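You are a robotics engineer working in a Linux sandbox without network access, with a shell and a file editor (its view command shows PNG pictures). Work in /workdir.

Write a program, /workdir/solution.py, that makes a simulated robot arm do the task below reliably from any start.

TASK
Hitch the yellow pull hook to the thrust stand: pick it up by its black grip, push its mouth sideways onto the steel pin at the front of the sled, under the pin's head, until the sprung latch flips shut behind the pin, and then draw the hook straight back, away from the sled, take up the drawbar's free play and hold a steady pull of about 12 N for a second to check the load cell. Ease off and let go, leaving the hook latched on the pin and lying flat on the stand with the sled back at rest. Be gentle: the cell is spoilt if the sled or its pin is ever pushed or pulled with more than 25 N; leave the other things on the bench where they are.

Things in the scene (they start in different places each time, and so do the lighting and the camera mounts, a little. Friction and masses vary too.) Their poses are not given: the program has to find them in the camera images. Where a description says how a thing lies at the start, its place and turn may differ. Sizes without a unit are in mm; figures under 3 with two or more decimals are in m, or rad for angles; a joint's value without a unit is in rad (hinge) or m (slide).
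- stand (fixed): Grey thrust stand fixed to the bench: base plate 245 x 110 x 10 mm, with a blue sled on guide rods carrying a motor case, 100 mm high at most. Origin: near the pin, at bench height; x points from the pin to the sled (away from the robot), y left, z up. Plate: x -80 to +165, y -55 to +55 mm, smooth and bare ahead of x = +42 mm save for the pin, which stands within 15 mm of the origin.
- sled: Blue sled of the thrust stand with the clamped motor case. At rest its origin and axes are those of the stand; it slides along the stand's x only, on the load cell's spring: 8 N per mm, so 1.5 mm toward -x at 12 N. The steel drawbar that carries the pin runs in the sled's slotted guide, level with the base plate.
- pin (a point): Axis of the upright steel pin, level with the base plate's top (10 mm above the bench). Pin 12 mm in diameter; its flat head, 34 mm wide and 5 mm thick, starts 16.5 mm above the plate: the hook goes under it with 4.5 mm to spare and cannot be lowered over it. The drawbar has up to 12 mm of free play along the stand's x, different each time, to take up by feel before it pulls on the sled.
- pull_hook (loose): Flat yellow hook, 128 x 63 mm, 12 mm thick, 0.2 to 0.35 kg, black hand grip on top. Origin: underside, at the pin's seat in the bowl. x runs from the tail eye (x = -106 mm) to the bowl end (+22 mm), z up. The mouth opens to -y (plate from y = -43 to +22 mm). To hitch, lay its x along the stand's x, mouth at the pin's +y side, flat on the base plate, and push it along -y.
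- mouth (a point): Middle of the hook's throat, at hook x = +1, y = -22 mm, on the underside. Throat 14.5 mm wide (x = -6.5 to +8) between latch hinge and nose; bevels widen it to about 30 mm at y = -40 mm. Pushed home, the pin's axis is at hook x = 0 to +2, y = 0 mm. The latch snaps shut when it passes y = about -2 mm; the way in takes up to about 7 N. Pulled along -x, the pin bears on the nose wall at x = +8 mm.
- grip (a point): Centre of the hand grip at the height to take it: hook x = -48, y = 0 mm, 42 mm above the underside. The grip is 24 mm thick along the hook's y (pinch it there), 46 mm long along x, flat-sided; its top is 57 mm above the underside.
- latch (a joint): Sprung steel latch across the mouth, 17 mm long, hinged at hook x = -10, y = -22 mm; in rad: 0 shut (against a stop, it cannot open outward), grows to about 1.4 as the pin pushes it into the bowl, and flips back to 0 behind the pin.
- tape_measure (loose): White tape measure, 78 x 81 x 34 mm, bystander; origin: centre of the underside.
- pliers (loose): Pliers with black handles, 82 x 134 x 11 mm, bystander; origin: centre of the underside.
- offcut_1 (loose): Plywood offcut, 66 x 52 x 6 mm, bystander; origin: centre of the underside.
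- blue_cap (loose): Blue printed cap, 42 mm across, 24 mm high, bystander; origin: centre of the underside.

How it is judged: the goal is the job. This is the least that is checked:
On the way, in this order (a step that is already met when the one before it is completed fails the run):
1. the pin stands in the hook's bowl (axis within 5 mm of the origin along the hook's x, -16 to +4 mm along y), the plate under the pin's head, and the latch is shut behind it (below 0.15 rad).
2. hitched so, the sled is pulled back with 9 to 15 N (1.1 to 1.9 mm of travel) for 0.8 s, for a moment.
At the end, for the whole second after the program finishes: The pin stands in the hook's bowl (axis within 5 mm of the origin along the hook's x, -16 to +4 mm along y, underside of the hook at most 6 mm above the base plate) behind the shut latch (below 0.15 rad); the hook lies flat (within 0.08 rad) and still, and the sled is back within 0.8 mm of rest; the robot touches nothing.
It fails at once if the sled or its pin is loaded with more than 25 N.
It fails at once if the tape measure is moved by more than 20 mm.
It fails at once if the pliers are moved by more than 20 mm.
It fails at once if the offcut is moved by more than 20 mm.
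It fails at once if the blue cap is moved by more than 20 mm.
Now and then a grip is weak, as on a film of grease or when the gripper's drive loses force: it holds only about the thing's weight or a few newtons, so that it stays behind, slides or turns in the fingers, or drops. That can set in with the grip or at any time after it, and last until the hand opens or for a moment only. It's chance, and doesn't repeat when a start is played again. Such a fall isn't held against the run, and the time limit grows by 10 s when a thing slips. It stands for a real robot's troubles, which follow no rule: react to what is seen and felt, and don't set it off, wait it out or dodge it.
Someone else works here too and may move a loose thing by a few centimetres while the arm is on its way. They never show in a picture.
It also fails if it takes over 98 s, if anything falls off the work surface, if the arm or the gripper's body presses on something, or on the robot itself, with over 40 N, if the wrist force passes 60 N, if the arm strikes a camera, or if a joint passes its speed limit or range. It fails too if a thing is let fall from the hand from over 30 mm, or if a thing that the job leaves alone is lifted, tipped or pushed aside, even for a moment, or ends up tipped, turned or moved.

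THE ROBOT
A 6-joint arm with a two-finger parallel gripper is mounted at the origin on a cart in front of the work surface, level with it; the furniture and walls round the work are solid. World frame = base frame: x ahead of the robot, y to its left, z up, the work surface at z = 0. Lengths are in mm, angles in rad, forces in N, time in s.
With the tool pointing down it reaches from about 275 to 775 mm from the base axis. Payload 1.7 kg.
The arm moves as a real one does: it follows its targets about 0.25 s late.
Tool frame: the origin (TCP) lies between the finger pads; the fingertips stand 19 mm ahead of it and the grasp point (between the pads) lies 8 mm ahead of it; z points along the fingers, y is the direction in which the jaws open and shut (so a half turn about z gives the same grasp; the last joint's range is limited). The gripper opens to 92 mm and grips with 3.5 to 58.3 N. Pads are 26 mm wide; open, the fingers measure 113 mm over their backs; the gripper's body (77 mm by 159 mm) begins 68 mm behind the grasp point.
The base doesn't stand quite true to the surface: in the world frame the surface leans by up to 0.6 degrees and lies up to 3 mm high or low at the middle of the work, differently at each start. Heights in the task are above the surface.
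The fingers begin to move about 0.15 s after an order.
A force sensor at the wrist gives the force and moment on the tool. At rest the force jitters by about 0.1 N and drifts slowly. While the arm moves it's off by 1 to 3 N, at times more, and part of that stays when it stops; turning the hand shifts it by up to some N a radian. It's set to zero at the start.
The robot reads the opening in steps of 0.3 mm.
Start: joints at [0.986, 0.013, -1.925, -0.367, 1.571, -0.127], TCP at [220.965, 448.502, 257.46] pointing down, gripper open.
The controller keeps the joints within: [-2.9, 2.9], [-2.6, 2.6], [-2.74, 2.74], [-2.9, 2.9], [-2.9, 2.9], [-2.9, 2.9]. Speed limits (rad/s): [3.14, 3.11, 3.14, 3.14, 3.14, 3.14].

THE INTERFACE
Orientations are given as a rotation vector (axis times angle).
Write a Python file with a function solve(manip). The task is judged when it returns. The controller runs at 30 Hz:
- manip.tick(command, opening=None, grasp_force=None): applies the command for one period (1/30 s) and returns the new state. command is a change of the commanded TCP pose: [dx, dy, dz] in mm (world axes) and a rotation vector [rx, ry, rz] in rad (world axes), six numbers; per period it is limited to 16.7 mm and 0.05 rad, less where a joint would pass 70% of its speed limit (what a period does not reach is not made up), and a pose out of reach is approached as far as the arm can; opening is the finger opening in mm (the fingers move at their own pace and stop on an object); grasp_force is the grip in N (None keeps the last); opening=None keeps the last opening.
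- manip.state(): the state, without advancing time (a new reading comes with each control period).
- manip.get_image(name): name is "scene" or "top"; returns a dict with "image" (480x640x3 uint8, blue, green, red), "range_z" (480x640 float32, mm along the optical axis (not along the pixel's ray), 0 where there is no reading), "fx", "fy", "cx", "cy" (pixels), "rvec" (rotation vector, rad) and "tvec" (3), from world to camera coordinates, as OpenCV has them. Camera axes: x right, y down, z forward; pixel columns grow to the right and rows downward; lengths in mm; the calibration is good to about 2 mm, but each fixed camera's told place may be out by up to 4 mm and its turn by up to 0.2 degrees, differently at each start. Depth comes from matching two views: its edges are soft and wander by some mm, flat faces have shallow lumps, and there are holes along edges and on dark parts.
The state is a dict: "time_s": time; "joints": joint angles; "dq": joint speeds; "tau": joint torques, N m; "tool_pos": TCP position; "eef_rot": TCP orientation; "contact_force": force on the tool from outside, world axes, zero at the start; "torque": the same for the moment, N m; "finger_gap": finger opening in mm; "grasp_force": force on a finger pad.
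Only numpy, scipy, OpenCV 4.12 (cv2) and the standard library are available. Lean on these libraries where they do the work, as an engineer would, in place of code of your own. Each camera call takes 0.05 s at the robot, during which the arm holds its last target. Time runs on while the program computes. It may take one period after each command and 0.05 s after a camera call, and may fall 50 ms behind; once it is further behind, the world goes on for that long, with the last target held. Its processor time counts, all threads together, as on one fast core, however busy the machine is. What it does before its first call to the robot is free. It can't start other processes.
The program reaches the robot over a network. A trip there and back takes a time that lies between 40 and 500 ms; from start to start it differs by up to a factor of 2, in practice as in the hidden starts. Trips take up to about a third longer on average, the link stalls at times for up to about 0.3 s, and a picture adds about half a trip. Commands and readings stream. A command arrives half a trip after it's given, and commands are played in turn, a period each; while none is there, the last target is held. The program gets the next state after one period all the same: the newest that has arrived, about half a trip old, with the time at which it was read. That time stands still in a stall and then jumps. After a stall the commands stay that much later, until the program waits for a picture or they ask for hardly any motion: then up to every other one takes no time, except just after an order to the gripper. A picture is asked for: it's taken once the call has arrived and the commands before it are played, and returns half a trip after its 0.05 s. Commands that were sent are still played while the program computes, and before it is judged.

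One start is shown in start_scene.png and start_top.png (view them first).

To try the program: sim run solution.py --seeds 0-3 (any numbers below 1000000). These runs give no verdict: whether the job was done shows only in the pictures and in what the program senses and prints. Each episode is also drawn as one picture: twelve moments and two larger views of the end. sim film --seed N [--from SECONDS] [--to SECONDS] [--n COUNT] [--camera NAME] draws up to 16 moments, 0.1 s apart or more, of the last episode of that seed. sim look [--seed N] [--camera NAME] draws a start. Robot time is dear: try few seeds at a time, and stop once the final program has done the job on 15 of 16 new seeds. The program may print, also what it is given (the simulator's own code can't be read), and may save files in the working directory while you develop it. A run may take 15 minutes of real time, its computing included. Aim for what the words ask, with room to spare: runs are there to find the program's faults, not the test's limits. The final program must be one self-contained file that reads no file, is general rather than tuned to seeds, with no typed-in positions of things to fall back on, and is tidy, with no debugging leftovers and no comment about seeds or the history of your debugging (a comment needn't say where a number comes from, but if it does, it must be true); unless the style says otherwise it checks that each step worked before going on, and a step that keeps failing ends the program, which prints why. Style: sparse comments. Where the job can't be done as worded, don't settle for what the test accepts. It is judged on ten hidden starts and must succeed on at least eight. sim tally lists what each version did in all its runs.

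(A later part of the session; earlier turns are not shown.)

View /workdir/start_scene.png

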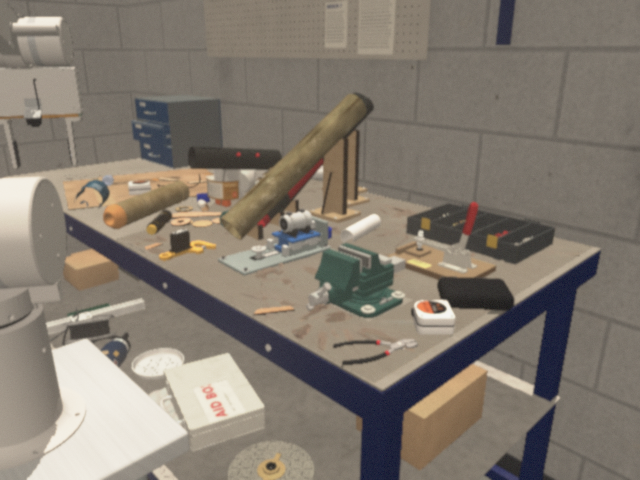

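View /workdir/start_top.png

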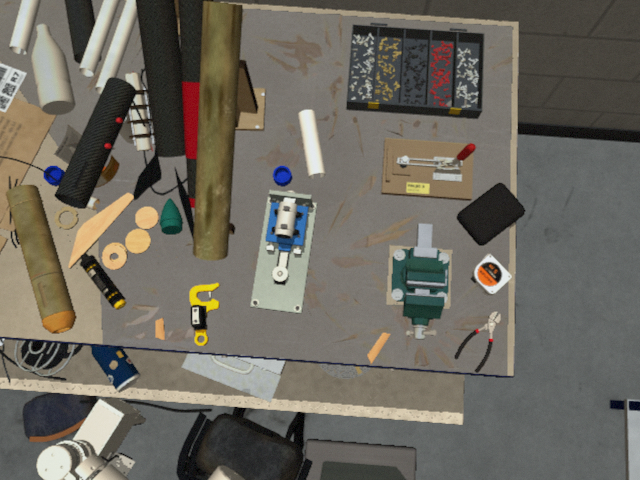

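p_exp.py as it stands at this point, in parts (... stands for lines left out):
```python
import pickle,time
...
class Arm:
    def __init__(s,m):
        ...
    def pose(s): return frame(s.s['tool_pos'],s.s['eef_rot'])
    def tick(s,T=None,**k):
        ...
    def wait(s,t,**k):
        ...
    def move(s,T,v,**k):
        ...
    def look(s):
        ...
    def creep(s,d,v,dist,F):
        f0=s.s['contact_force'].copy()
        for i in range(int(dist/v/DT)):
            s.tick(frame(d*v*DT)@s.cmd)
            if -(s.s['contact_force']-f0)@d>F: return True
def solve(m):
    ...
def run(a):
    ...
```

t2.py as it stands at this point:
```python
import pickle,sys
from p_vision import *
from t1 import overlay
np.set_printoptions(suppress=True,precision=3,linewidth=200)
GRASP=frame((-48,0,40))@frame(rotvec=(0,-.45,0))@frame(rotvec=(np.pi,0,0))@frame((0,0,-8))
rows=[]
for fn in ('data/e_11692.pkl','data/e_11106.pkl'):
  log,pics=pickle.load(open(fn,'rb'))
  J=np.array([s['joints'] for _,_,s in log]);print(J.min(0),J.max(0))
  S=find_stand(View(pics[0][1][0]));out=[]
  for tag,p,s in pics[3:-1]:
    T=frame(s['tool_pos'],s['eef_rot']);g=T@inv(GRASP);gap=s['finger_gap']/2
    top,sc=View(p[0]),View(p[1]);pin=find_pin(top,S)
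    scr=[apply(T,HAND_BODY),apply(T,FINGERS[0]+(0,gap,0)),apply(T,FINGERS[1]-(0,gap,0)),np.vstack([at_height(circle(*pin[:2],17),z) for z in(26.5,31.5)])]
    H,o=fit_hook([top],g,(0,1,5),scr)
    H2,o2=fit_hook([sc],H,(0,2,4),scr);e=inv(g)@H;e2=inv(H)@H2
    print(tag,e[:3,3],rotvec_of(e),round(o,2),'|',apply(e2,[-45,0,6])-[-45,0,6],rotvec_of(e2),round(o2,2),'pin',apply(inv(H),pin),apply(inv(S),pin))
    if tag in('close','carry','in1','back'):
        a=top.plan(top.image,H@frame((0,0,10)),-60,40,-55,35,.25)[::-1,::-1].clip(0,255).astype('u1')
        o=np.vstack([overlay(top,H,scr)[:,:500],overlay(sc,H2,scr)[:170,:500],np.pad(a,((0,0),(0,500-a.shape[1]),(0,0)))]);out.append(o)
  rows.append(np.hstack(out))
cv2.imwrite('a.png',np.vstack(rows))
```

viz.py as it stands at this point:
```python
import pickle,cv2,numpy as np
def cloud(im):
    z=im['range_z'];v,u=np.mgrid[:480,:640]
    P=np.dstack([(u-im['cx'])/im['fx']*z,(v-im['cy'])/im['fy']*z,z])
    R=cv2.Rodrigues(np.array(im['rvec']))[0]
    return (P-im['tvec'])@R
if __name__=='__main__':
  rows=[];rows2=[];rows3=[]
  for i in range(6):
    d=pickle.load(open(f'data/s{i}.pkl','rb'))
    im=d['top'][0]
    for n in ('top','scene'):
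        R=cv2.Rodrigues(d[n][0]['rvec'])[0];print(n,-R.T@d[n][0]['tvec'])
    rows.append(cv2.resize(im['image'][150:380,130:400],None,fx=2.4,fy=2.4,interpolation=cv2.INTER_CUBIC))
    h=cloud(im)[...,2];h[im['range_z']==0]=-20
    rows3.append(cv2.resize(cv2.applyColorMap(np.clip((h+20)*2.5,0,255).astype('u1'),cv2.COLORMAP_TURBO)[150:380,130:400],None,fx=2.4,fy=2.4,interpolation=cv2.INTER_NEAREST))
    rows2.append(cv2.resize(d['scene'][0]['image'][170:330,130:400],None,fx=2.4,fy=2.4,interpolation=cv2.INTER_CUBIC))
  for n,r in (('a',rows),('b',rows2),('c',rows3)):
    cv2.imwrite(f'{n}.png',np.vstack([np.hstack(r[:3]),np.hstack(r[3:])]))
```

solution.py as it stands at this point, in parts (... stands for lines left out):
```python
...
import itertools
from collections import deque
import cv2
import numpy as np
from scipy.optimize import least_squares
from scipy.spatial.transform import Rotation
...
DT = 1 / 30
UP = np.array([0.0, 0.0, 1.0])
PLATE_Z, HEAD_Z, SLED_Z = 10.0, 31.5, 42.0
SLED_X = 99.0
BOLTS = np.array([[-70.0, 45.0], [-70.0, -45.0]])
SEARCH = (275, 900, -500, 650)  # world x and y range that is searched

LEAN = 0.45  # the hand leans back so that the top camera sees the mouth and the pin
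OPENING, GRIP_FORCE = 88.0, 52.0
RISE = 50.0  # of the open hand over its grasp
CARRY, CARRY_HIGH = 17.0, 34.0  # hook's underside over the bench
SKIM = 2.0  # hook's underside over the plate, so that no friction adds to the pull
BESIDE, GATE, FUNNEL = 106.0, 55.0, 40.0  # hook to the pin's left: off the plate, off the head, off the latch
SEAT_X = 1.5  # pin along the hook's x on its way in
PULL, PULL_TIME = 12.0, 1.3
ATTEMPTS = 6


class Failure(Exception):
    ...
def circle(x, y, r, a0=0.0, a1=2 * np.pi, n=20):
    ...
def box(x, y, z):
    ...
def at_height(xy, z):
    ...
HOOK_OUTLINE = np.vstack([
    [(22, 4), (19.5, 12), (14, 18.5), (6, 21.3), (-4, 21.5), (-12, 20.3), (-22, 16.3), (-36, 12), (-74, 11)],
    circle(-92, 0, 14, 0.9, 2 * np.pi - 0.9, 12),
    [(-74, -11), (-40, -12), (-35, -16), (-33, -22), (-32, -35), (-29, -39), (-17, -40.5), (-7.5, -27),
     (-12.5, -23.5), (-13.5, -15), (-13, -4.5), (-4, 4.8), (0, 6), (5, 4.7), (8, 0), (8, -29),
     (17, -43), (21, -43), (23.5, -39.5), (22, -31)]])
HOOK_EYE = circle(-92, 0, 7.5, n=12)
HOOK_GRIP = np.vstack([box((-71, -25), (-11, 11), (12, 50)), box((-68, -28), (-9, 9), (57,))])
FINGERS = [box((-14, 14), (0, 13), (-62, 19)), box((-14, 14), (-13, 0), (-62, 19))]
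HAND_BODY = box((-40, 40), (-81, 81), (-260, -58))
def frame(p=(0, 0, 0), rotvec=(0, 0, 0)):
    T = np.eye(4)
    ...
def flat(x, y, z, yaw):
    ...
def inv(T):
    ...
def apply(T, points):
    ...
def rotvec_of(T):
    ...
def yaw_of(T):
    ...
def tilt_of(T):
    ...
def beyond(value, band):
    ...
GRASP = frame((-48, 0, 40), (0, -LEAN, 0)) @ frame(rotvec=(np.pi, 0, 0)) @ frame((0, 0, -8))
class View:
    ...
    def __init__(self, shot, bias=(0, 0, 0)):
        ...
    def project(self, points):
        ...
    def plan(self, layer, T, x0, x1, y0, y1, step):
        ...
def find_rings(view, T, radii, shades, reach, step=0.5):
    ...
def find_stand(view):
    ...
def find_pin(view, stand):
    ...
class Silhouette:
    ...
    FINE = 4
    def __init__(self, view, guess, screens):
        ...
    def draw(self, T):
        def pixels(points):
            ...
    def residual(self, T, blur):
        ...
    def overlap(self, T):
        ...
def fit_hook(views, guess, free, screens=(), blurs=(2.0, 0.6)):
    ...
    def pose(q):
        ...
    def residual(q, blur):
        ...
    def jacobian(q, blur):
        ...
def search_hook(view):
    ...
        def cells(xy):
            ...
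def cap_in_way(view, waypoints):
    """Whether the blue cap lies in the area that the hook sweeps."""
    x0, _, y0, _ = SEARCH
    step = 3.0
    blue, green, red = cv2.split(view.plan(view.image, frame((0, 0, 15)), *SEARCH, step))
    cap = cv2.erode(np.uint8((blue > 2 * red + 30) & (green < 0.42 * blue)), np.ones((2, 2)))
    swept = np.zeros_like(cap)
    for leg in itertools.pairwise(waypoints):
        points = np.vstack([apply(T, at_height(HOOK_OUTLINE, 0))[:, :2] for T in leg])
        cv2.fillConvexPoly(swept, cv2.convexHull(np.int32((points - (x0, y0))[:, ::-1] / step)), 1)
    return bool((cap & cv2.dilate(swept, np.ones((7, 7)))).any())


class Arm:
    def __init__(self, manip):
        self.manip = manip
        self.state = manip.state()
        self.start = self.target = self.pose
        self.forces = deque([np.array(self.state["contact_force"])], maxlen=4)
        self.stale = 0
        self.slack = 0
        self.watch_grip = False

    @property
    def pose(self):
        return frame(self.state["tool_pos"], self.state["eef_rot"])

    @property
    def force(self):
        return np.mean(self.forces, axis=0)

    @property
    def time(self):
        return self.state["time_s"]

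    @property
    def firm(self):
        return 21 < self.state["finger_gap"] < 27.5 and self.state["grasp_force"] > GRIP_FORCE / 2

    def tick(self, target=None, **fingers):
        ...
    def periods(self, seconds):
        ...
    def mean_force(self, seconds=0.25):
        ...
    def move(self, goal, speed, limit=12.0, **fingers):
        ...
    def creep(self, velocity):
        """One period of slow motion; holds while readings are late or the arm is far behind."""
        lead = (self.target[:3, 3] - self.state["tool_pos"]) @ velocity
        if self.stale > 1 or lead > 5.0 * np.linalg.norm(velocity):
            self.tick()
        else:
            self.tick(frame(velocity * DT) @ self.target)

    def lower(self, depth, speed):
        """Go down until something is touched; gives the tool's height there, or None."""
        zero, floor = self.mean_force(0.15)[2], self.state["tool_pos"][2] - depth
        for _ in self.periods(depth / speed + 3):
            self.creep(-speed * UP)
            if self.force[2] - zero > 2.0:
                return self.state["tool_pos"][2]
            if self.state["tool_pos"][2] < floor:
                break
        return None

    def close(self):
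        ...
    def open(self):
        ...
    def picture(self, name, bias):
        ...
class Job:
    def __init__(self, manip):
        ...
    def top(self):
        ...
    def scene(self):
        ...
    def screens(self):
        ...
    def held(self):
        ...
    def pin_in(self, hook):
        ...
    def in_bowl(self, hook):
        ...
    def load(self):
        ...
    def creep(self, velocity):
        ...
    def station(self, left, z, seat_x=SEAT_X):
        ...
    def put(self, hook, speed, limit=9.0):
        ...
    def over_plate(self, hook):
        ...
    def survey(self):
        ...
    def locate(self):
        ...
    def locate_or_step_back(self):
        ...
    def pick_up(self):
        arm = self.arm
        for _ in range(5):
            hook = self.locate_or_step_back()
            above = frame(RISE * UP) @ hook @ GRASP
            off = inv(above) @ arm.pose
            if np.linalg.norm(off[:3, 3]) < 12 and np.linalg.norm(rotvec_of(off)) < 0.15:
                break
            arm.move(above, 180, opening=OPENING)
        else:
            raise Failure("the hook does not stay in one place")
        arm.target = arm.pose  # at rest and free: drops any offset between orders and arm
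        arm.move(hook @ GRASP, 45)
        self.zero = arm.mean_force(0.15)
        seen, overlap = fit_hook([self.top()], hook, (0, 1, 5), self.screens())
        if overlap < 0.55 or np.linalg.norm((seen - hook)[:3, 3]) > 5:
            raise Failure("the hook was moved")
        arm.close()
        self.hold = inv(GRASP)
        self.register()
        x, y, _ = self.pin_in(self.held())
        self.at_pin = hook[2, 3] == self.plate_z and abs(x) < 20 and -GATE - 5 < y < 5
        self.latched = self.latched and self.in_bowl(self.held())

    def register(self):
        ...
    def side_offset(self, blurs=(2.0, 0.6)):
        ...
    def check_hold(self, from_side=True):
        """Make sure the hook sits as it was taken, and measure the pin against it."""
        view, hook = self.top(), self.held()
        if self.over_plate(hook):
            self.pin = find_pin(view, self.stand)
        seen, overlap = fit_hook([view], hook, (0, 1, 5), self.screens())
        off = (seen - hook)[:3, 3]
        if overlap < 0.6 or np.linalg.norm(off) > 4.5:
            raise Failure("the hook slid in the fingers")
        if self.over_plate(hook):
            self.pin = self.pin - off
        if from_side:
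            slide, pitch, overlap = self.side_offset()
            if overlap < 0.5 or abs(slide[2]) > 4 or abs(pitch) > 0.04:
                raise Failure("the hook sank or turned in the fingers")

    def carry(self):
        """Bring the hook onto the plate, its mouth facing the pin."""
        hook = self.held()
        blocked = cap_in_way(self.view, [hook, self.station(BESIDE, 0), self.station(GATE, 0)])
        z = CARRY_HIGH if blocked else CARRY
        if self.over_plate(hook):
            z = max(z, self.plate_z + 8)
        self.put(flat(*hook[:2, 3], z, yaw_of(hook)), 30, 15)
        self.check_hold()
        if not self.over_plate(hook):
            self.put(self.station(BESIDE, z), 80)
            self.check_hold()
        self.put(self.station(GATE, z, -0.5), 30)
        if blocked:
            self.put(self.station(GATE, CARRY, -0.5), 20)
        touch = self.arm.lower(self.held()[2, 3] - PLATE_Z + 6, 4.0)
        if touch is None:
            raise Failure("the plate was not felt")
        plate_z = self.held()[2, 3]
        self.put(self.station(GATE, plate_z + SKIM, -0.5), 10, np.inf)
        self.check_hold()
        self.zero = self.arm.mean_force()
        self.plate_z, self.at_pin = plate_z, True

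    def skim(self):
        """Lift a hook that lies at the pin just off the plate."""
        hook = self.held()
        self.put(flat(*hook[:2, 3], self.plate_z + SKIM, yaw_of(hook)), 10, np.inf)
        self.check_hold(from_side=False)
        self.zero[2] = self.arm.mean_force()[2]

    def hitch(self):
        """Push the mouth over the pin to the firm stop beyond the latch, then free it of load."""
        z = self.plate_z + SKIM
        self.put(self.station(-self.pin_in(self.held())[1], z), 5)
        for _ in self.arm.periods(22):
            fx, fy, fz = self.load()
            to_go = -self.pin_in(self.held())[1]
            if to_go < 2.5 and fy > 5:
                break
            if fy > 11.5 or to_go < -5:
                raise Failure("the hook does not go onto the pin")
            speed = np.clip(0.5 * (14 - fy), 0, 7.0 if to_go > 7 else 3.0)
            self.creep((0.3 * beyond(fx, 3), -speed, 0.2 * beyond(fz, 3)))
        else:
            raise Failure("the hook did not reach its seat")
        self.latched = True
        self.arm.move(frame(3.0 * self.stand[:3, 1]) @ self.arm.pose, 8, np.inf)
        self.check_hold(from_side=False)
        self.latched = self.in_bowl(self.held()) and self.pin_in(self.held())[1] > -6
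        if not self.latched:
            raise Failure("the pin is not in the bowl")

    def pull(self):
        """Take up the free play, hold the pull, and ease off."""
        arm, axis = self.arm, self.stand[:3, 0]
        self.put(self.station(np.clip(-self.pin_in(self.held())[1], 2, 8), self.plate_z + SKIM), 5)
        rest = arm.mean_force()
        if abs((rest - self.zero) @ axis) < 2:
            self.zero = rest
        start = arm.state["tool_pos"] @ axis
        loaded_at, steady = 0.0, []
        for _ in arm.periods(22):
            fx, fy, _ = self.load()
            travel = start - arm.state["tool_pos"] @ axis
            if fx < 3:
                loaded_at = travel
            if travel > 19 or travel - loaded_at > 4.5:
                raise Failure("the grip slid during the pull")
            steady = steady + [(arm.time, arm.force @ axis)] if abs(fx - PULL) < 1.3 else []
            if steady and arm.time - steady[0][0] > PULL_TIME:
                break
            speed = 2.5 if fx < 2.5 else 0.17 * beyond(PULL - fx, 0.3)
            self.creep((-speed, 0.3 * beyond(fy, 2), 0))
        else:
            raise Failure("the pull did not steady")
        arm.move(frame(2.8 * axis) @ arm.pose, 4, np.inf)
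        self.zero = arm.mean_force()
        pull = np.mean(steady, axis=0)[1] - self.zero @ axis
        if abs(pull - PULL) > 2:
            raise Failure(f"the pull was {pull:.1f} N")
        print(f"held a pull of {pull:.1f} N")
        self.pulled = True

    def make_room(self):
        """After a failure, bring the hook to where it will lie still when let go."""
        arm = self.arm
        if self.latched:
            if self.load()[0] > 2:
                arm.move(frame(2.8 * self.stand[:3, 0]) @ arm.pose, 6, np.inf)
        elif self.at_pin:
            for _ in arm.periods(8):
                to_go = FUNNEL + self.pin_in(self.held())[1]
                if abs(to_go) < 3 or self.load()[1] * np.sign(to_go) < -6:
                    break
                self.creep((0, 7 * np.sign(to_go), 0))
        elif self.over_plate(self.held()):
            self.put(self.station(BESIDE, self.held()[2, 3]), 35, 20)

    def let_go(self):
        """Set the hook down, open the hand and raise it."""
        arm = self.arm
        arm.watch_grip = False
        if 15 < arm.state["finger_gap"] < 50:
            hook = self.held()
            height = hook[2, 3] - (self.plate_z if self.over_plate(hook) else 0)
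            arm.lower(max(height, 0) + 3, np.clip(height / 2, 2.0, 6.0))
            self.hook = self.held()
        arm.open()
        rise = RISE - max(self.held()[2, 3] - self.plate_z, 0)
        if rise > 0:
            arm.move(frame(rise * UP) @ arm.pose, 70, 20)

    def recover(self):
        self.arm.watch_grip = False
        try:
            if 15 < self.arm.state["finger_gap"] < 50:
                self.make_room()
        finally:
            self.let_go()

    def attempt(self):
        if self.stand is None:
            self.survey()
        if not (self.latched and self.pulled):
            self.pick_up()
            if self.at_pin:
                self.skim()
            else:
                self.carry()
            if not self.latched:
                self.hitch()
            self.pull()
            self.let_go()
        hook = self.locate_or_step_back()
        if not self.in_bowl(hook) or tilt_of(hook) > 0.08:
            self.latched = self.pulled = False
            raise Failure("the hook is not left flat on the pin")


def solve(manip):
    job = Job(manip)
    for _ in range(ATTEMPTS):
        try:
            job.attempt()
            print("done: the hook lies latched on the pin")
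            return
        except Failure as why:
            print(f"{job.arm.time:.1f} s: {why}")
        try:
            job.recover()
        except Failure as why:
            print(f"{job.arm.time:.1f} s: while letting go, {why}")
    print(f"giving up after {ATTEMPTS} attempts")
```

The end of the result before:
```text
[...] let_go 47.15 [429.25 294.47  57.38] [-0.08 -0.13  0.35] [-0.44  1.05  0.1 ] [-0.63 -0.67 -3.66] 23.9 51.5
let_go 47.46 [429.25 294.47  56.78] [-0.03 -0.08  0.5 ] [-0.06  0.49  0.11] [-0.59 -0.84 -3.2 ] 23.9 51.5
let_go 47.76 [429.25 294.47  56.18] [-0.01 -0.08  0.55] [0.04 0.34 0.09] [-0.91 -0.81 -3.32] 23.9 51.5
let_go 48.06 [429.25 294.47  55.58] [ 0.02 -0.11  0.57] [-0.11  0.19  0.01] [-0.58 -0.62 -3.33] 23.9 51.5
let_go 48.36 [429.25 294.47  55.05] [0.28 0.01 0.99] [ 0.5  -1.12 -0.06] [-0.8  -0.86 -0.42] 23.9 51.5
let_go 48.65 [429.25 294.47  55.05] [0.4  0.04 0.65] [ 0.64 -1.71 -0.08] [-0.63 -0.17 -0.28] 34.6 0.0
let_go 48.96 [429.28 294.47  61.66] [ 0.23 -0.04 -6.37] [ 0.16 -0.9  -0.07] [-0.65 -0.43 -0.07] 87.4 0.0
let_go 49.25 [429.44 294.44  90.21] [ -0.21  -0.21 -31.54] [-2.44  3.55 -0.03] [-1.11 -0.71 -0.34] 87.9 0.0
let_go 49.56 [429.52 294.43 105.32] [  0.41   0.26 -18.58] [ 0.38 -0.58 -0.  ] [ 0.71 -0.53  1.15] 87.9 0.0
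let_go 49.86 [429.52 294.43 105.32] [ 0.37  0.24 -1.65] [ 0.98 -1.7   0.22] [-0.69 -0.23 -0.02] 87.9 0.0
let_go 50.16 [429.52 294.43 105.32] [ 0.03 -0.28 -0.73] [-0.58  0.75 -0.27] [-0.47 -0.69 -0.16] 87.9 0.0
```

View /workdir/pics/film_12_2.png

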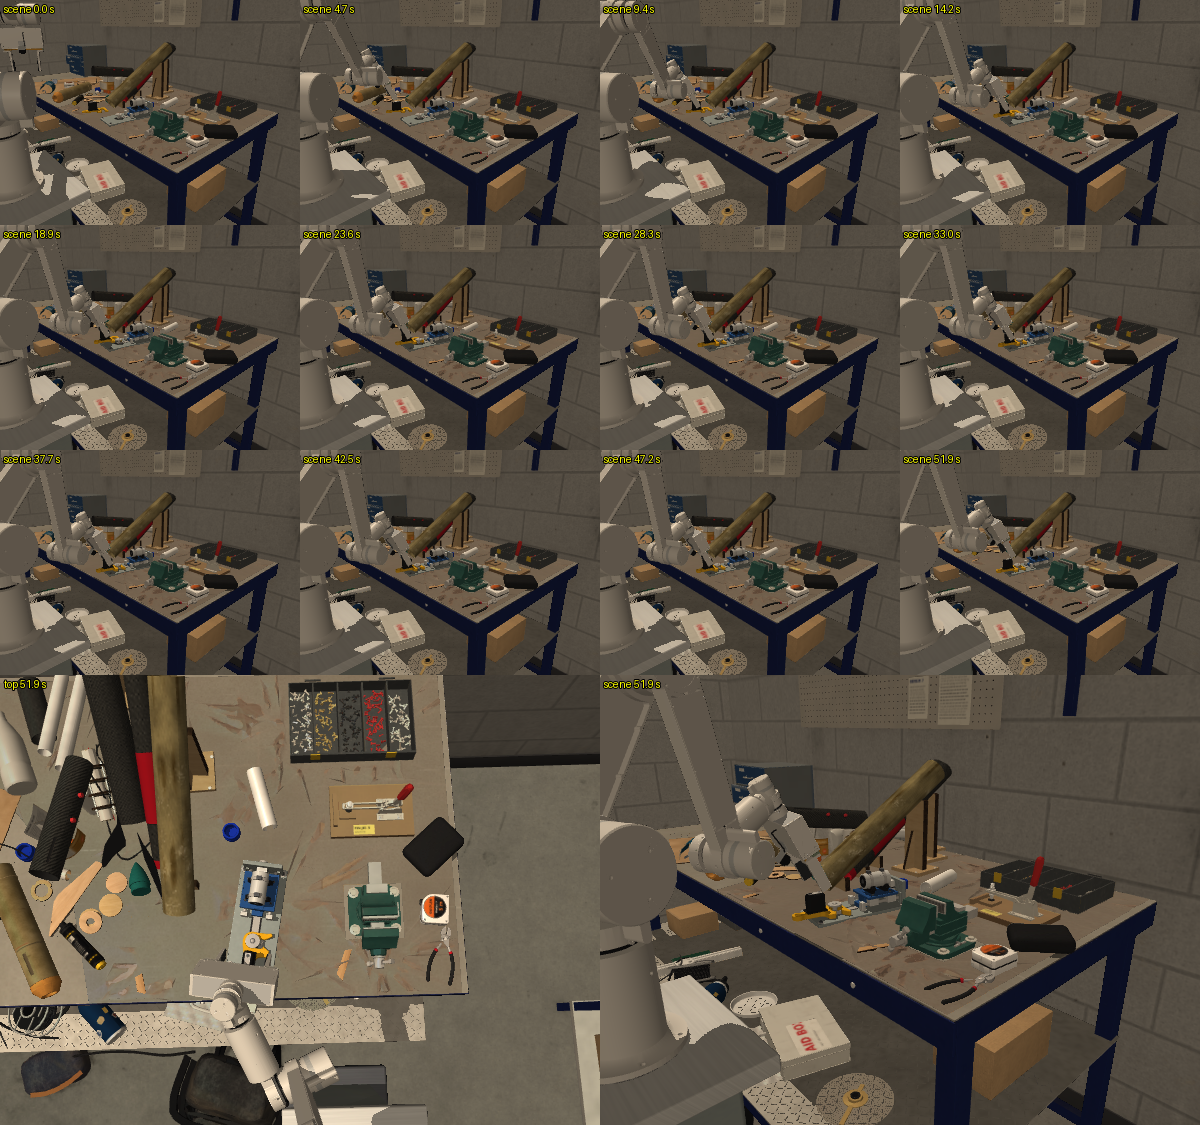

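```bash
cd /workdir; python3 - <<'E'
s=open('solution.py').read()
def R(a,b):
    global s
    assert s.count(a)==1,a
    s=s.replace(a,b)
R("SKIM = 2.0","SKIM = 1.6")
R('''    def lower(self, depth''','''    def back_off(self, direction, distance):
        """Unload a contact: end `distance` along `direction` from where the loaded arm is."""
        distance += (self.state["tool_pos"] - self.target[:3, 3]) @ direction
        self.move(frame(distance * direction) @ self.target, 7, np.inf)

    def lower(self, depth''')
R("self.arm.move(frame(3.0 * self.stand[:3, 1]) @ self.arm.pose, 8, np.inf)","self.arm.back_off(self.stand[:3, 1], 3.2)")
R("        arm.move(frame(2.8 * axis) @ arm.pose, 4, np.inf)\n","        arm.back_off(axis, 2.8)\n")
R("arm.move(frame(2.8 * self.stand[:3, 0]) @ arm.pose, 6, np.inf)","arm.back_off(self.stand[:3, 0], 2.8)")
R("        self.put(self.station(np.clip(-self.pin_in(self.held())[1], 2, 8), self.plate_z + SKIM), 5)\n","")
R('''        self.zero[2] = self.arm.mean_force()[2]
''','''        self.zero[2] = self.arm.mean_force()[2]
        if self.latched:
            x, y, _ = self.pin_in(self.held())
            self.put(self.station(np.clip(-y, 2, 8), self.plate_z + SKIM, min(x, 2)), 5)
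''')
R('"""Lift a hook that lies at the pin just off the plate."""','"""Lift a hook that lies at the pin just off the plate; line it up if it is latched."""')
R("abs(fx - PULL) < 1.3","abs(fx - PULL) < 1.0")
R("speed = 2.5 if fx < 2.5 else 0.17 * beyond(PULL - fx, 0.3)","speed = 2.5 if fx < 2.5 else 0.22 * (PULL - fx) + 0.2 * np.clip(PULL - fx, -1, 1)")
R('''        touch = self.arm.lower(self.held()[2, 3] - PLATE_Z + 6, 4.0)
        if touch is None:
''','''        if not self.arm.lower(self.held()[2, 3] - PLATE_Z + 6, 4.0):
''')
R('''"""Go down until something is touched; gives the tool's height there, or None."""''','''"""Go down by at most `depth`; tells whether something was touched."""''')
R('''                return self.state["tool_pos"][2]
''','''                return True
''')
R('''                break
        return None
''','''                break
        return False
''')
open('solution.py','w').write(s)
E
cat > t3.py <<'E'
import pickle
from solution import *
np.set_printoptions(suppress=True,precision=2)
log,pics=pickle.load(open('data/e_11106.pkl','rb'));rng=np.random.default_rng(0)
for k in (3,9):
  tag,p,s=pics[k];T=frame(s['tool_pos'],s['eef_rot']);g=T@inv(GRASP);v=View(p[0]);pin=find_pin(v,find_stand(View(pics[0][1][0])))
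  scr=[apply(T,HAND_BODY),np.vstack([at_height(circle(*pin[:2],17),z) for z in(26.5,31.5)])]
  g=fit_hook([v],g,(0,1,5),scr)[0]
  for a in(0.5,1.5,4,8):
    r=[]
    for i in range(10):
        H,o=fit_hook([v],g@flat(*rng.uniform(-a,a,2),0,rng.uniform(-a,a)/60),(0,1,5),scr);e=inv(g)@H;r.append([*e[:2,3],yaw_of(e)*50])
    print(tag,a,np.abs(r).max(0))
E
python3 t3.py
cat > inj.py <<'E'


_CASES={ # key: stage, delay, kind
 11692:('pick_up',0,'free'), 11106:('pull',0.5,'grease'), 12468:('hitch',6.0,'drive'),
 11622:('carry',5.0,'free'), 14314:('hitch',5.0,'free'), 12649:('carry',2.5,'grease')}
class _Bad:
    def __init__(s,m):
        s.m=m;s.case=None;s.t0=None;s.on=False;s.done=False;s.closed=0
    def get_image(s,n):
        r=s.m.get_image(n)
        if s.case is None:
            k=min(_CASES,key=lambda k:abs(k-r['tvec'][0]*100));s.case=_CASES[k];print('CASE',s.case)
        return r
    def fake(s,st):
        if s.on and s.case[2]!='drive':
            st=dict(st,grasp_force=51.,finger_gap=23.9)
        return st
    def state(s): return s.fake(s.m.state())
    def tick(s,c,opening=None,grasp_force=None):
        t=s.m.state()['time_s']
        if opening is not None and opening>50 and s.on: s.on=False;s.done=True
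        if not s.done and not s.on and _tag[0]==s.case[0] and s.m.state()['grasp_force']>45:
            s.t0=s.t0 or t
            if t-s.t0>=s.case[1]:
                s.on=True;print('INJECT %.1f'%t)
                if s.case[2]=='free': opening=24.6
                else: grasp_force=3.5
        return s.fake(s.m.tick(c,opening=opening,grasp_force=grasp_force))
_solve2=solve
def solve(m): _solve2(_Bad(m))
E
cat solution.py dbg_tail.py inj.py > dbgi.py; sim run dbgi.py --seeds 0-5
```

```text
close 0.5 [0.48 0.19 0.96]
close 1.5 [0.1  0.28 0.99]
close 4 [0.18 0.13 1.07]
close 8 [0.27 0.29 1.  ]
back 0.5 [0.15 0.18 0.31]
back 1.5 [0.28 0.14 0.27]
back 4 [0.21 0.15 0.87]
back 8 [0.4  0.28 1.02]
seed 0: ran (54.5 s, 0.87 s of it while the program computed)
  peaks (forces smoothed over 0.04 s; joint_speed as a share of its limit): {'wrist_N': 13.34, 'joint_speed': 0.32}
  printed:
    CASE ('pick_up', 0, 'free')
       loc 0.4 [552.68 295.14  -0.  ] yaw 0.17 tilt 0.00 ov 0.84 pin [ -35.5  -162.57   10.  ] [-7.5 -0.5]
       loc 3.9 [552.67 294.98   0.  ] yaw 0.17 tilt 0.00 ov 0.89 pin [ -36.08 -162.28   10.  ] [-7.5 -0.5]
    INJECT 6.5
       side [-0.64  0.    8.43] -0.003 0.84
     pick_up 0.1-7.1 Fmax [3.27 7.57 3.94] pin [ -35.74 -163.45   10.1 ] plate 10.0
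       side [ -0.79   0.   -16.7 ] -0.004 0.81
     carry 7.1-8.7 Fmax [0.67 0.84 0.87] pin [ -35.75 -163.36   -6.82] plate 10.0
    8.7 s: the hook sank or turned in the fingers
     let_go 8.7-14.5 Fmax [1.45 1.05 1.5 ] pin [ -35.63 -163.29  -34.16] plate 10.0
       loc 14.7 [552.49 294.94   0.  ] yaw 0.19 tilt 0.00 ov 0.90 pin [ -38.46 -162.83   10.  ] [-7.5 -0.5]
       side [ 0.32  0.   -0.54] 0.001 0.83
     pick_up 14.5-17.8 Fmax [2.47 3.94 0.85] pin [ -37.96 -162.6     9.88] plate 10.0
       side [-0.25  0.   -0.7 ] -0.007 0.88
       side [-0.95 -0.   -0.68] -0.012 0.87
       side [-0.89 -0.   -0.82] -0.006 0.91
     carry 17.8-27.5 Fmax [2.21 1.95 9.9 ] pin [ -0.54 -55.78  -1.52] plate 9.7
     hitch 27.5-41.2 Fmax [1.27 9.17 1.42] pin [ 3.2  -2.61 -1.15] plate 9.7
    held a pull of 11.4 N
     pull 41.2-48.9 Fmax [12.06  1.53  3.53] pin [ 7.63 -3.24 -2.26] plate 9.7
     let_go 48.9-52.8 Fmax [2.13 0.94 8.7 ] pin [  7.46  -3.07 -48.35] plate 9.7
       loc 53.1 [539.5  131.9    9.74] yaw -0.18 tilt 0.00 ov 0.92 pin [ 1.22 -2.82  0.26] [-12.   -0.5]
    done: the hook lies latched on the pin
    stand [552.07 127.18] -0.187 bias [-0.14  0.86  0.  ] minov 0.84 j3 -2.33 data/r_11606.pkl
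seed 1: ran (53.46 s, 0.6 s of it while the program computed)
  peaks (forces smoothed over 0.04 s; joint_speed as a share of its limit): {'wrist_N': 13.35, 'joint_speed': 0.27}
  printed:
    CASE ('pull', 0.5, 'grease')
       loc 0.4 [536.64 265.67   0.  ] yaw -0.06 tilt 0.00 ov 0.85 pin [  43.71 -156.85   10.  ] [-11.5  -1. ]
       loc 4.0 [535.82 265.86   0.  ] yaw -0.02 tilt 0.00 ov 0.90 pin [  39.   -158.46   10.  ] [-11.5  -1. ]
       side [ 6.92 -0.    1.5 ] 0.003 0.85
     pick_up 0.1-7.1 Fmax [3.79 6.29 3.11] pin [  38.64 -163.24   10.28] plate 10.0
       side [ 0.95  0.   -1.07] 0.002 0.90
       side [ 0.86 -0.   -1.71] 0.009 0.90
       side [ 0.93  0.   -1.49] 0.004 0.92
     carry 7.1-16.4 Fmax [1.84 1.1  9.84] pin [ -0.67 -54.94  -1.18] plate 9.8
     hitch 16.4-29.5 Fmax [1.88 8.02 0.69] pin [ 2.88 -2.26 -0.98] plate 9.8
    INJECT 30.0
     pull 29.5-33.9 Fmax [5.32 1.08 1.42] pin [10.31 -2.67 -2.  ] plate 9.8
    33.9 s: the grip slid during the pull
     make_room 33.9-34.9 Fmax [5.61 0.93 3.7 ] pin [ 7.92 -2.21 -1.6 ] plate 9.8
     let_go 34.9-37.5 Fmax [2.14 1.15 8.9 ] pin [  7.24  -2.65 -49.23] plate 9.8
       loc 37.6 [567.6  105.04   9.81] yaw 0.22 tilt 0.00 ov 0.91 pin [ 2.05 -3.31  0.19] [-12.   -0.5]
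     pick_up 37.5-40.5 Fmax [1.31 0.8  1.23] pin [ 1.75 -3.69 -0.02] plate 9.8
     skim 40.5-42.9 Fmax [0.64 0.72 3.31] pin [ 1.51 -3.5  -2.  ] plate 9.8
    held a pull of 11.2 N
     pull 42.9-48.5 Fmax [11.58  1.22  3.43] pin [ 2.59 -3.79 -1.39] plate 9.8
     let_go 48.5-51.8 Fmax [1.68 1.4  5.97] pin [  2.07  -3.69 -49.06] plate 9.8
       loc 52.0 [567.74 104.33   9.81] yaw 0.20 tilt 0.00 ov 0.92 pin [ 2.16 -2.9   0.19] [-12.   -0.5]
    done: the hook lies latched on the pin
    stand [582.12 104.64] 0.187 bias [0.03 5.   0.  ] minov 0.85 j3 -2.31 data/r_10606.pkl
seed 2: ran (62.11 s, 0.55 s of it while the program computed)
  peaks (forces smoothed over 0.04 s; joint_speed as a share of its limit): {'wrist_N': 13.59, 'joint_speed': 0.17}; upsets: ['pull_hook was moved 19 mm at 2.7 s']
  printed:
    CASE ('hitch', 6.0, 'drive')
       loc 0.3 [546.49 387.3    0.  ] yaw -0.31 tilt 0.00 ov 0.80 pin [  38.04 -168.73   10.  ] [-4.  -0.5]
       loc 4.3 [562.19 378.91   0.  ] yaw -0.25 tilt 0.00 ov 0.84 pin [   9.86 -166.56   10.  ] [-4.  -0.5]
       loc 5.8 [562.33 378.93   0.  ] yaw -0.30 tilt 0.00 ov 0.87 pin [  17.63 -165.46   10.  ] [-4.  0.]
       side [-5.68 -0.    4.22] -0.007 0.79
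     pick_up 0.1-9.0 Fmax [4.05 2.57 1.78] pin [  17.39 -170.1     9.91] plate 10.0
       side [ 0.58  0.   -0.95] -0.008 0.85
       side [ 0.25  0.   -1.79] -0.000 0.86
       side [-0.01  0.   -2.14] 0.003 0.88
     carry 9.0-18.9 Fmax [1.66 1.53 9.47] pin [  0.3  -53.81  -0.73] plate 9.2
    INJECT 24.9
     hitch 18.9-25.1 Fmax [1.13 4.95 1.39] pin [  1.41 -20.2   -0.91] plate 9.2
    25.1 s: the grip went slack
     make_room 25.1-28.1 Fmax [3.29 4.39 3.98] pin [  1.56 -37.17  -0.77] plate 9.2
     let_go 28.1-30.8 Fmax [1.07 1.84 8.37] pin [  1.69 -39.38 -48.64] plate 9.2
       loc 31.0 [535.94 249.77   9.25] yaw -0.15 tilt 0.00 ov 0.91 pin [  2.24 -39.78   0.75] [-1.  -0.5]
     pick_up 30.8-34.0 Fmax [1.23 1.23 0.99] pin [  2.12 -38.54   0.52] plate 9.2
     skim 34.0-35.5 Fmax [0.76 0.56 5.64] pin [  1.92 -38.38  -0.88] plate 9.2
     hitch 35.5-46.1 Fmax [3.54 8.23 1.67] pin [ 2.94 -2.76 -1.32] plate 9.2
    held a pull of 11.8 N
     pull 46.1-56.9 Fmax [12.43  1.32  2.74] pin [14.78 -3.15 -1.11] plate 9.2
     let_go 56.9-60.4 Fmax [1.5  1.58 6.65] pin [ 14.39  -3.1  -48.32] plate 9.2
       loc 60.6 [519.7  216.89   9.25] yaw -0.09 tilt 0.00 ov 0.92 pin [ 2.24 -3.59  0.75] [-12.   -0.5]
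    done: the hook lies latched on the pin
    stand [533.53 211.75] -0.155 bias [1.18 3.19 0.  ] minov 0.79 j3 -2.27 data/r_12146.pkl
seed 3: ran (62.77 s, 0.83 s of it while the program computed)
  peaks (forces smoothed over 0.04 s; joint_speed as a share of its limit): {'wrist_N': 13.58, 'joint_speed': 0.21}; upsets: ['pull_hook was moved 25 mm at 2.1 s']
  printed:
    CASE ('carry', 5.0, 'free')
       loc 0.4 [546.72 295.79   0.  ] yaw -0.23 tilt 0.00 ov 0.80 pin [ -13.6  -162.01   10.  ] [-11.  -1.]
       loc 4.1 [533.33 317.28   0.  ] yaw -0.17 tilt 0.00 ov 0.89 pin [  -6.83 -179.84   10.  ] [-11.  -1.]
       loc 5.2 [533.39 317.53   0.  ] yaw -0.20 tilt 0.00 ov 0.88 pin [  -1.63 -180.22   10.  ] [-11.  -1.]
       side [-1.96  0.   -1.07] -0.022 0.70
     pick_up 0.1-8.3 Fmax [2.54 1.97 2.29] pin [  -2.82 -178.13    9.92] plate 10.0
       side [-0.09  0.   -1.03] -0.005 0.79
       side [-0.47 -0.   -1.09] 0.003 0.81
    INJECT 13.3
     carry 8.3-17.7 Fmax [1.36 1.44 4.46] pin [ -0.32 -55.2    6.49] plate 10.0
    17.7 s: the plate was not felt
     make_room 17.7-19.6 Fmax [1.5  1.69 6.38] pin [   1.47 -105.77    6.33] plate 10.0
     let_go 19.6-25.2 Fmax [1.34 1.13 1.25] pin [   1.88 -106.18  -35.72] plate 10.0
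       loc 25.4 [491.53 249.07   0.  ] yaw 0.06 tilt 0.00 ov 0.89 pin [  -1.07 -105.92   10.  ] [-11.  -1.]
       side [-1.63  0.   -0.1 ] -0.026 0.73
     pick_up 25.2-28.4 Fmax [1.2  1.19 1.23] pin [  -1.11 -105.71    9.86] plate 10.0
       side [ 0.86 -0.   -1.26] 0.009 0.81
       side [ 1.17 -0.   -1.49] 0.005 0.80
       side [ 1.84 -0.   -1.55] 0.012 0.84
     carry 28.4-37.1 Fmax [2.02 1.11 9.6 ] pin [ -0.44 -55.26  -1.96] plate 10.2
     hitch 37.1-50.1 Fmax [1.55 8.18 1.45] pin [ 3.28 -3.28 -1.12] plate 10.2
    held a pull of 11.6 N
     pull 50.1-57.6 Fmax [11.95  1.1   2.6 ] pin [ 5.79 -4.31 -1.6 ] plate 10.2
     let_go 57.6-61.1 Fmax [2.01 1.48 6.84] pin [  5.22  -3.71 -49.01] plate 10.2
       loc 61.3 [493.15 147.41  10.18] yaw 0.07 tilt 0.00 ov 0.90 pin [ 2.32 -3.76 -0.18] [-12.5  -1. ]
    done: the hook lies latched on the pin
    stand [508.17 145.38] 0.044 bias [-0.4  -2.84  0.  ] minov 0.80 j3 -2.49 data/r_11907.pkl
seed 4: ran (64.8 s, 0.86 s of it while the program computed)
  peaks (forces smoothed over 0.04 s; joint_speed as a share of its limit): {'wrist_N': 13.15, 'joint_speed': 0.22}
  printed:
    CASE ('hitch', 5.0, 'free')
       loc 0.3 [555.19 268.21   0.  ] yaw -0.23 tilt 0.00 ov 0.87 pin [ -36.37 -140.79   10.  ] [-6.  -0.5]
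       loc 4.2 [554.95 268.74   0.  ] yaw -0.22 tilt 0.00 ov 0.89 pin [ -37.07 -140.98   10.  ] [-6.  -0.5]
       side [0.74 0.   6.13] -0.003 0.76
     pick_up 0.1-7.2 Fmax [1.62 3.19 2.67] pin [ -36.9  -141.91   10.11] plate 10.0
       side [-0.43  0.   -1.16] 0.001 0.84
       side [-0.63 -0.   -1.09] -0.001 0.85
       side [-0.15  0.   -1.16] 0.003 0.87
     carry 7.2-16.1 Fmax [1.47 1.22 8.81] pin [ -0.11 -55.04  -2.03] plate 10.5
    INJECT 21.1
     hitch 16.1-31.1 Fmax [ 2.46  7.06 10.22] pin [ 2.86  0.05 -2.14] plate 10.5
     pull 31.1-39.5 Fmax [ 2.51  2.32 10.12] pin [21.98 -2.82 -2.18] plate 10.5
    39.5 s: the grip slid during the pull
     let_go 39.5-44.2 Fmax [0.93 1.23 3.41] pin [ 22.97  -2.74 -46.45] plate 10.5
       loc 44.4 [486.37 138.85  10.53] yaw -0.14 tilt 0.00 ov 0.88 pin [ 2.66 -0.12 -0.53] [-4.5 -0.5]
       loc 45.6 [486.07 138.92  10.53] yaw -0.14 tilt 0.00 ov 0.91 pin [ 2.97 -0.15 -0.53] [-4.5 -0.5]
     pick_up 44.2-48.6 Fmax [1.93 3.85 1.6 ] pin [ 2.36 -0.11 -0.7 ] plate 10.5
     skim 48.6-50.8 Fmax [0.69 4.82 2.79] pin [ 1.84 -1.45 -2.05] plate 10.5
    held a pull of 11.6 N
     pull 50.8-59.9 Fmax [12.1   2.45  3.15] pin [ 9.75 -1.92 -1.49] plate 10.5
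     let_go 59.9-63.2 Fmax [1.82 1.65 7.44] pin [  8.74  -1.82 -49.66] plate 10.5
       loc 63.4 [480.6  141.46  10.53] yaw -0.14 tilt 0.00 ov 0.91 pin [ 0.76 -1.87 -0.53] [-12.5  -0.5]
    done: the hook lies latched on the pin
    stand [493.49 137.98] -0.162 bias [0.21 0.96 0.  ] minov 0.55 j3 -2.54 data/r_14217.pkl
seed 5: ran (73.72 s, 0.5 s of it while the program computed)
  peaks (forces smoothed over 0.04 s; joint_speed as a share of its limit): {'wrist_N': 13.35, 'joint_speed': 0.23}
  printed:
    CASE ('carry', 2.5, 'grease')
       loc 0.3 [538.39 253.67   0.  ] yaw -0.21 tilt 0.00 ov 0.86 pin [  52.18 -147.61   10.  ] [-10.5  -0.5]
       loc 4.1 [537.63 253.82   0.  ] yaw -0.17 tilt 0.00 ov 0.90 pin [  47.62 -149.4    10.  ] [-10.5  -0.5]
       side [0.16 0.   3.45] -0.007 0.78
     pick_up 0.1-7.3 Fmax [1.87 2.61 1.86] pin [  47.51 -149.49   10.18] plate 10.0
       side [ 0.06  0.   -1.02] 0.005 0.85
    INJECT 9.8
       side [ 0.51 -0.   -1.58] 0.025 0.86
       side [ 1.45 -0.   -1.28] 0.005 0.88
     carry 7.3-17.0 Fmax [2.57 1.46 8.67] pin [ -0.81 -55.64  -0.42] plate 9.0
     hitch 17.0-30.2 Fmax [5.61 4.69 4.57] pin [ 2.87  5.06 -1.36] plate 9.0
    30.2 s: the hook does not go onto the pin
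     make_room 30.2-36.8 Fmax [4.96 4.63 4.55] pin [  2.94 -37.06  -1.48] plate 9.0
     let_go 36.8-39.4 Fmax [1.87 1.55 6.85] pin [  3.16 -39.28 -48.42] plate 9.0
       loc 39.5 [565.88 145.21   9.03] yaw 0.23 tilt 0.00 ov 0.89 pin [ -7.18 -45.43   0.97] [-0.5 -0.5]
       loc 40.8 [565.88 145.21   9.03] yaw 0.23 tilt 0.00 ov 0.90 pin [ -7.18 -45.43   0.97] [-0.5 -0.5]
     pick_up 39.4-43.7 Fmax [1.62 1.49 1.16] pin [ -7.18 -45.45   0.97] plate 9.0
     skim 43.7-45.1 Fmax [0.4  0.51 3.3 ] pin [ -7.3  -45.47  -0.59] plate 9.0
     hitch 45.1-58.2 Fmax [4.3  8.19 1.27] pin [ 2.21 -2.41 -1.04] plate 9.0
    held a pull of 11.8 N
     pull 58.2-68.5 Fmax [12.27  0.67  3.21] pin [14.2  -2.64 -0.79] plate 9.0
     let_go 68.5-72.1 Fmax [1.96 1.4  7.45] pin [ 13.89  -2.9  -47.5 ] plate 9.0
       loc 72.3 [555.35 100.36   9.03] yaw 0.09 tilt 0.00 ov 0.87 pin [ 1.54 -2.75  0.97] [-12.5  -1. ]
    done: the hook lies latched on the pin
    stand [569.48  99.86] 0.089 bias [0.01 0.06 0.  ] minov 0.86 j3 -2.33 data/r_12643.pkl
seed 0 drawn, picture: /workdir/pics/film_18_0.png
seed 1 drawn, picture: /workdir/pics/film_18_1.png
seed 2 drawn, picture: /workdir/pics/film_18_2.png
seed 3 drawn, picture: /workdir/pics/film_18_3.png
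seed 4 drawn, picture: /workdir/pics/film_18_4.png
seed 5 drawn, picture: /workdir/pics/film_18_5.png
6 run
```

```bash
cd /workdir; python3 - <<'E'
s=open('solution.py').read()
def R(a,b):
    global s
    assert s.count(a)==1,a
    s=s.replace(a,b)
R("self.at_pin = hook[2, 3] == self.plate_z and abs(x)","self.at_pin = abs(hook[2, 3] - self.plate_z) < 1 and tilt_of(hook) < 0.1 and abs(x)")
R("        arm.move(hook @ GRASP, 45)\n","""        clear = max(self.pin_in(hook)[1] + 2.5, 0) if self.latched else 0  # not to squeeze the bowl on the pin
        arm.move(hook @ frame((0, clear, 0)) @ GRASP, 45)
""")
R("abs(slide[2]) > 4 or abs(pitch) > 0.04","abs(slide[2]) > 4.5 or abs(pitch) > 0.045")
R('''        arm = self.arm
        if self.latched:
            if self.load()''','''        arm = self.arm
        if self.at_pin and not self.latched:
            seen, overlap = fit_hook([self.top()], self.held(), (0, 1, 5), self.screens(), (3.0, 1.5, 0.6))
            self.latched = overlap > 0.6 and self.in_bowl(seen) and self.pin_in(seen)[1] > -3
        if self.latched:
            if self.load()''')
R('''            raise Failure("the hook is not left flat on the pin")
''','''            raise Failure("the hook is not left flat on the pin")
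        x, y, _ = self.pin_in(hook)
        print(f"done: the hook lies on the pin, which is at x = {x:.1f}, y = {y:.1f} mm in its bowl")
''')
R('''            print("done: the hook lies latched on the pin")
''','')
R('''        self.latched = True
        self.arm.back_off''','''        self.latched = True  # the latch flips shut 2 mm short of the seat
        self.arm.back_off''')
R('''    @property
    def firm(self):''','''    @property
    def around_grip(self):
        return 15 < self.state["finger_gap"] < 50

    @property
    def firm(self):''')
R('if 15 < arm.state["finger_gap"] < 50:','if arm.around_grip:')
R('if 15 < self.arm.state["finger_gap"] < 50:','if self.arm.around_grip:')
open('solution.py','w').write(s)
E
cat > t4.py <<'E'
import pickle
from solution import *
for i in range(6):
    v=View(pickle.load(open(f'data/s{i}.pkl','rb'))['top'][0]);H=fit_hook([v],search_hook(v),(0,1,5))[0];S=find_stand(v)
    print(i,[cap_in_way(v,[frame((d,0,0))@H,frame((d,0,0))@S@frame((-8,106,0))]) for d in(0,20,40,60,80,160)])
E
python3 t4.py
python3 - <<'E'
s=open('/workdir/inj.py').read()
s=s.replace("11692:('pick_up',0,'free'), 11106:('pull',0.5,'grease'), 12468:('hitch',6.0,'drive'),","11692:('none',0,'edge'), 11106:('pick_up',0,'drive'), 12468:('none',6.0,'cap'),")
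s=s.replace("s.case=_CASES[k];","s.case=_CASES[k];_special(s.case[2]);")
s+='''
def _special(kind):
    global cap_in_way
    if kind=='cap': cap_in_way=lambda *a:True
    if kind=='edge':
        c=Job.carry
        def carry(self):
            Job.carry=c
            self.put(self.station(106,17),80);self.put(self.station(72,17),40);self.let_go();print('LEFT ON EDGE');self.pick_up();c(self)
        Job.carry=carry
'''
open('/workdir/inj2.py','w').write(s)
E
cat solution.py dbg_tail.py inj2.py > dbgi.py; sim run dbgi.py --seeds 0-2
```

```text
0 [False, False, True, True, True, True]
1 [False, False, True, True, True, True]
2 [False, False, False, False, False, False]
3 [False, False, True, True, True, True]
4 [False, False, True, True, True, True]
5 [False, False, False, True, True, True]
seed 0: ran (53.88 s, 1.02 s of it while the program computed)
  peaks (forces smoothed over 0.04 s; joint_speed as a share of its limit): {'wrist_N': 13.18, 'joint_speed': 0.33}
  printed:
    CASE ('none', 0, 'edge')
       loc 0.4 [552.73 295.08   0.  ] yaw 0.17 tilt 0.00 ov 0.84 pin [ -35.54 -162.51   10.  ] [-7.5 -0.5]
       loc 3.7 [552.63 295.02   0.  ] yaw 0.17 tilt 0.00 ov 0.89 pin [ -36.13 -162.31   10.  ] [-7.5 -0.5]
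       side [-0.81  0.    8.4 ] -0.005 0.83
     pick_up 0.1-6.9 Fmax [3.61 7.72 4.41] pin [ -35.44 -163.39   10.12] plate 10.0
     let_go 9.7-14.5 Fmax [1.25 1.57 5.37] pin [  1.17 -71.96 -47.14] plate 10.0
    LEFT ON EDGE
       loc 14.9 [558.38 198.43   4.21] yaw -0.16 tilt 0.30 ov 0.85 pin [ -1.92 -70.31 -15.81] [-7.5 -0.5]
       loc 17.0 [557.76 198.09   4.65] yaw -0.14 tilt 0.30 ov 0.84 pin [ -2.81 -69.72 -16.12] [-7.5 -0.5]
     pick_up 14.5-20.1 Fmax [3.27 2.45 1.22] pin [ -3.7  -71.46 -16.95] plate 10.0
       side [-0.08  0.   -1.05] 0.012 0.89
       side [ 0.07 -0.   -1.11] 0.011 0.89
     carry 20.1-27.4 Fmax [2.17 2.33 9.27] pin [ -0.04 -55.27  -0.59] plate 9.1
     hitch 27.4-40.8 Fmax [1.84 9.18 2.13] pin [ 2.95 -2.6  -0.42] plate 9.1
    held a pull of 11.3 N
     pull 40.8-48.6 Fmax [11.88  2.15  3.56] pin [ 7.62 -3.27 -1.29] plate 9.1
     let_go 48.6-52.2 Fmax [1.04 1.11 3.9 ] pin [  7.72  -2.95 -47.64] plate 9.1
       loc 52.4 [538.54 130.73   9.06] yaw -0.16 tilt 0.00 ov 0.92 pin [ 1.99 -3.47  0.94] [-12.   -0.5]
    done: the hook lies on the pin, which is at x = 2.0, y = -3.5 mm in its bowl
    stand [551.84 125.25] -0.187 bias [0.09 2.79 0.  ] minov 0.84 j3 -2.33 data/r_11413.pkl
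seed 1: ran (63.32 s, 0.82 s of it while the program computed)
  peaks (forces smoothed over 0.04 s; joint_speed as a share of its limit): {'wrist_N': 13.79, 'joint_speed': 0.27}
  printed:
    CASE ('pick_up', 0, 'drive')
       loc 0.4 [536.64 265.67   0.  ] yaw -0.06 tilt 0.00 ov 0.85 pin [  43.71 -156.85   10.  ] [-11.5  -1. ]
       loc 3.9 [536.17 265.58   0.  ] yaw -0.03 tilt 0.00 ov 0.90 pin [  40.33 -157.77   10.  ] [-11.5  -1. ]
    INJECT 6.4
     pick_up 0.1-7.9 Fmax [4.24 5.17 3.48] pin [  40.2  -157.89   10.25] plate 10.0
    7.9 s: the fingers did not close firmly on the grip
     let_go 7.9-11.7 Fmax [1.11 1.3  1.34] pin [  40.48 -157.31  -35.48] plate 10.0
       loc 11.8 [536.24 270.97   0.  ] yaw 0.01 tilt 0.00 ov 0.90 pin [  33.78 -164.67   10.  ] [-11.5  -1. ]
       side [7.83 0.   0.83] 0.000 0.84
     pick_up 11.7-14.9 Fmax [1.19 6.24 1.4 ] pin [  33.57 -169.54    9.89] plate 10.0
       side [ 0.21  0.   -0.87] 0.002 0.89
       side [-0.01  0.   -1.48] 0.007 0.91
     carry 14.9-21.9 Fmax [1.62 8.81 6.62] pin [ -0.16 -61.06  -7.72] plate 10.0
    21.9 s: the hand met something on its way
     make_room 21.9-23.5 Fmax [1.34 3.   5.66] pin [   1.67 -105.57   -7.5 ] plate 10.0
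     let_go 23.5-27.6 Fmax [1.38 1.01 4.54] pin [   1.11 -105.88  -45.75] plate 10.0
       loc 27.8 [548.81 206.13   0.  ] yaw 0.21 tilt 0.00 ov 0.91 pin [  -0.5  -106.71   10.  ] [-11.5  -1. ]
       side [-2.24  0.    0.85] -0.003 0.82
     pick_up 27.6-31.0 Fmax [1.05 6.32 0.98] pin [  -0.63 -107.08    9.83] plate 10.0
       side [ 2.35 -0.   -2.39] 0.015 0.91
       side [ 1.93 -0.   -2.28] 0.012 0.91
       side [ 2.04  0.   -2.18] 0.010 0.92
     carry 31.0-39.5 Fmax [1.89 0.93 9.03] pin [ -0.45 -54.48  -1.95] plate 10.2
     hitch 39.5-52.5 Fmax [1.5  8.01 1.37] pin [ 3.5  -2.28 -1.72] plate 10.2
    held a pull of 12.3 N
     pull 52.5-58.2 Fmax [12.85  1.5   3.47] pin [ 4.56 -3.09 -1.91] plate 10.2
     let_go 58.2-61.7 Fmax [1.72 1.11 6.03] pin [  4.08  -2.65 -49.05] plate 10.2
       loc 61.9 [568.37 103.75  10.19] yaw 0.19 tilt 0.00 ov 0.91 pin [ 1.79 -2.32 -0.19] [-12.   -0.5]
    done: the hook lies on the pin, which is at x = 1.8, y = -2.3 mm in its bowl
    stand [582.26 104.53] 0.187 bias [-0.11  5.1   0.  ] minov 0.85 j3 -2.30 data/r_10596.pkl
seed 2: ran (49.82 s, 0.93 s of it while the program computed)
  peaks (forces smoothed over 0.04 s; joint_speed as a share of its limit): {'wrist_N': 14.46, 'joint_speed': 0.17}; upsets: ['pull_hook was moved 19 mm at 2.7 s']
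  printed:
    CASE ('none', 6.0, 'cap')
       loc 0.4 [546.17 387.64   0.  ] yaw -0.31 tilt 0.00 ov 0.79 pin [  37.   -168.77   10.  ] [-4.  0.]
       loc 4.3 [562.4 378.4   0. ] yaw -0.27 tilt 0.00 ov 0.84 pin [  13.61 -165.83   10.  ] [-4.  -0.5]
       loc 5.8 [562.41 378.74   0.  ] yaw -0.27 tilt 0.00 ov 0.87 pin [  13.79 -165.65   10.  ] [-4.  0.]
       side [-5.96 -0.    4.43] -0.002 0.79
     pick_up 0.1-9.1 Fmax [3.12 4.86 1.74] pin [  13.66 -169.47   10.12] plate 10.0
       side [ 0.9   0.   -0.79] -0.019 0.85
       side [ 0.75 -0.   -1.22] -0.020 0.85
       side [ 0.14  0.   -2.03] -0.001 0.87
     carry 9.1-21.0 Fmax [ 1.88  1.28 10.78] pin [  0.09 -53.81  -0.9 ] plate 9.3
     hitch 21.0-34.3 Fmax [1.34 8.06 1.34] pin [ 3.22 -2.17 -1.2 ] plate 9.3
    held a pull of 12.6 N
     pull 34.3-44.5 Fmax [13.03  1.69  3.12] pin [12.71 -2.69 -0.9 ] plate 9.3
     let_go 44.5-48.2 Fmax [1.35 1.05 6.86] pin [ 12.12  -2.36 -47.72] plate 9.3
       loc 48.4 [519.92 216.02   9.32] yaw -0.13 tilt 0.00 ov 0.91 pin [ 2.26 -3.07  0.68] [-12.   -0.5]
    done: the hook lies on the pin, which is at x = 2.3, y = -3.1 mm in its bowl
    stand [533.69 211.32] -0.155 bias [1.02 3.62 0.  ] minov 0.72 j3 -2.27 data/r_12103.pkl
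seed 0 drawn, picture: /workdir/pics/film_21_0.png
seed 1 drawn, picture: /workdir/pics/film_21_1.png
seed 2 drawn, picture: /workdir/pics/film_21_2.png
3 run
```

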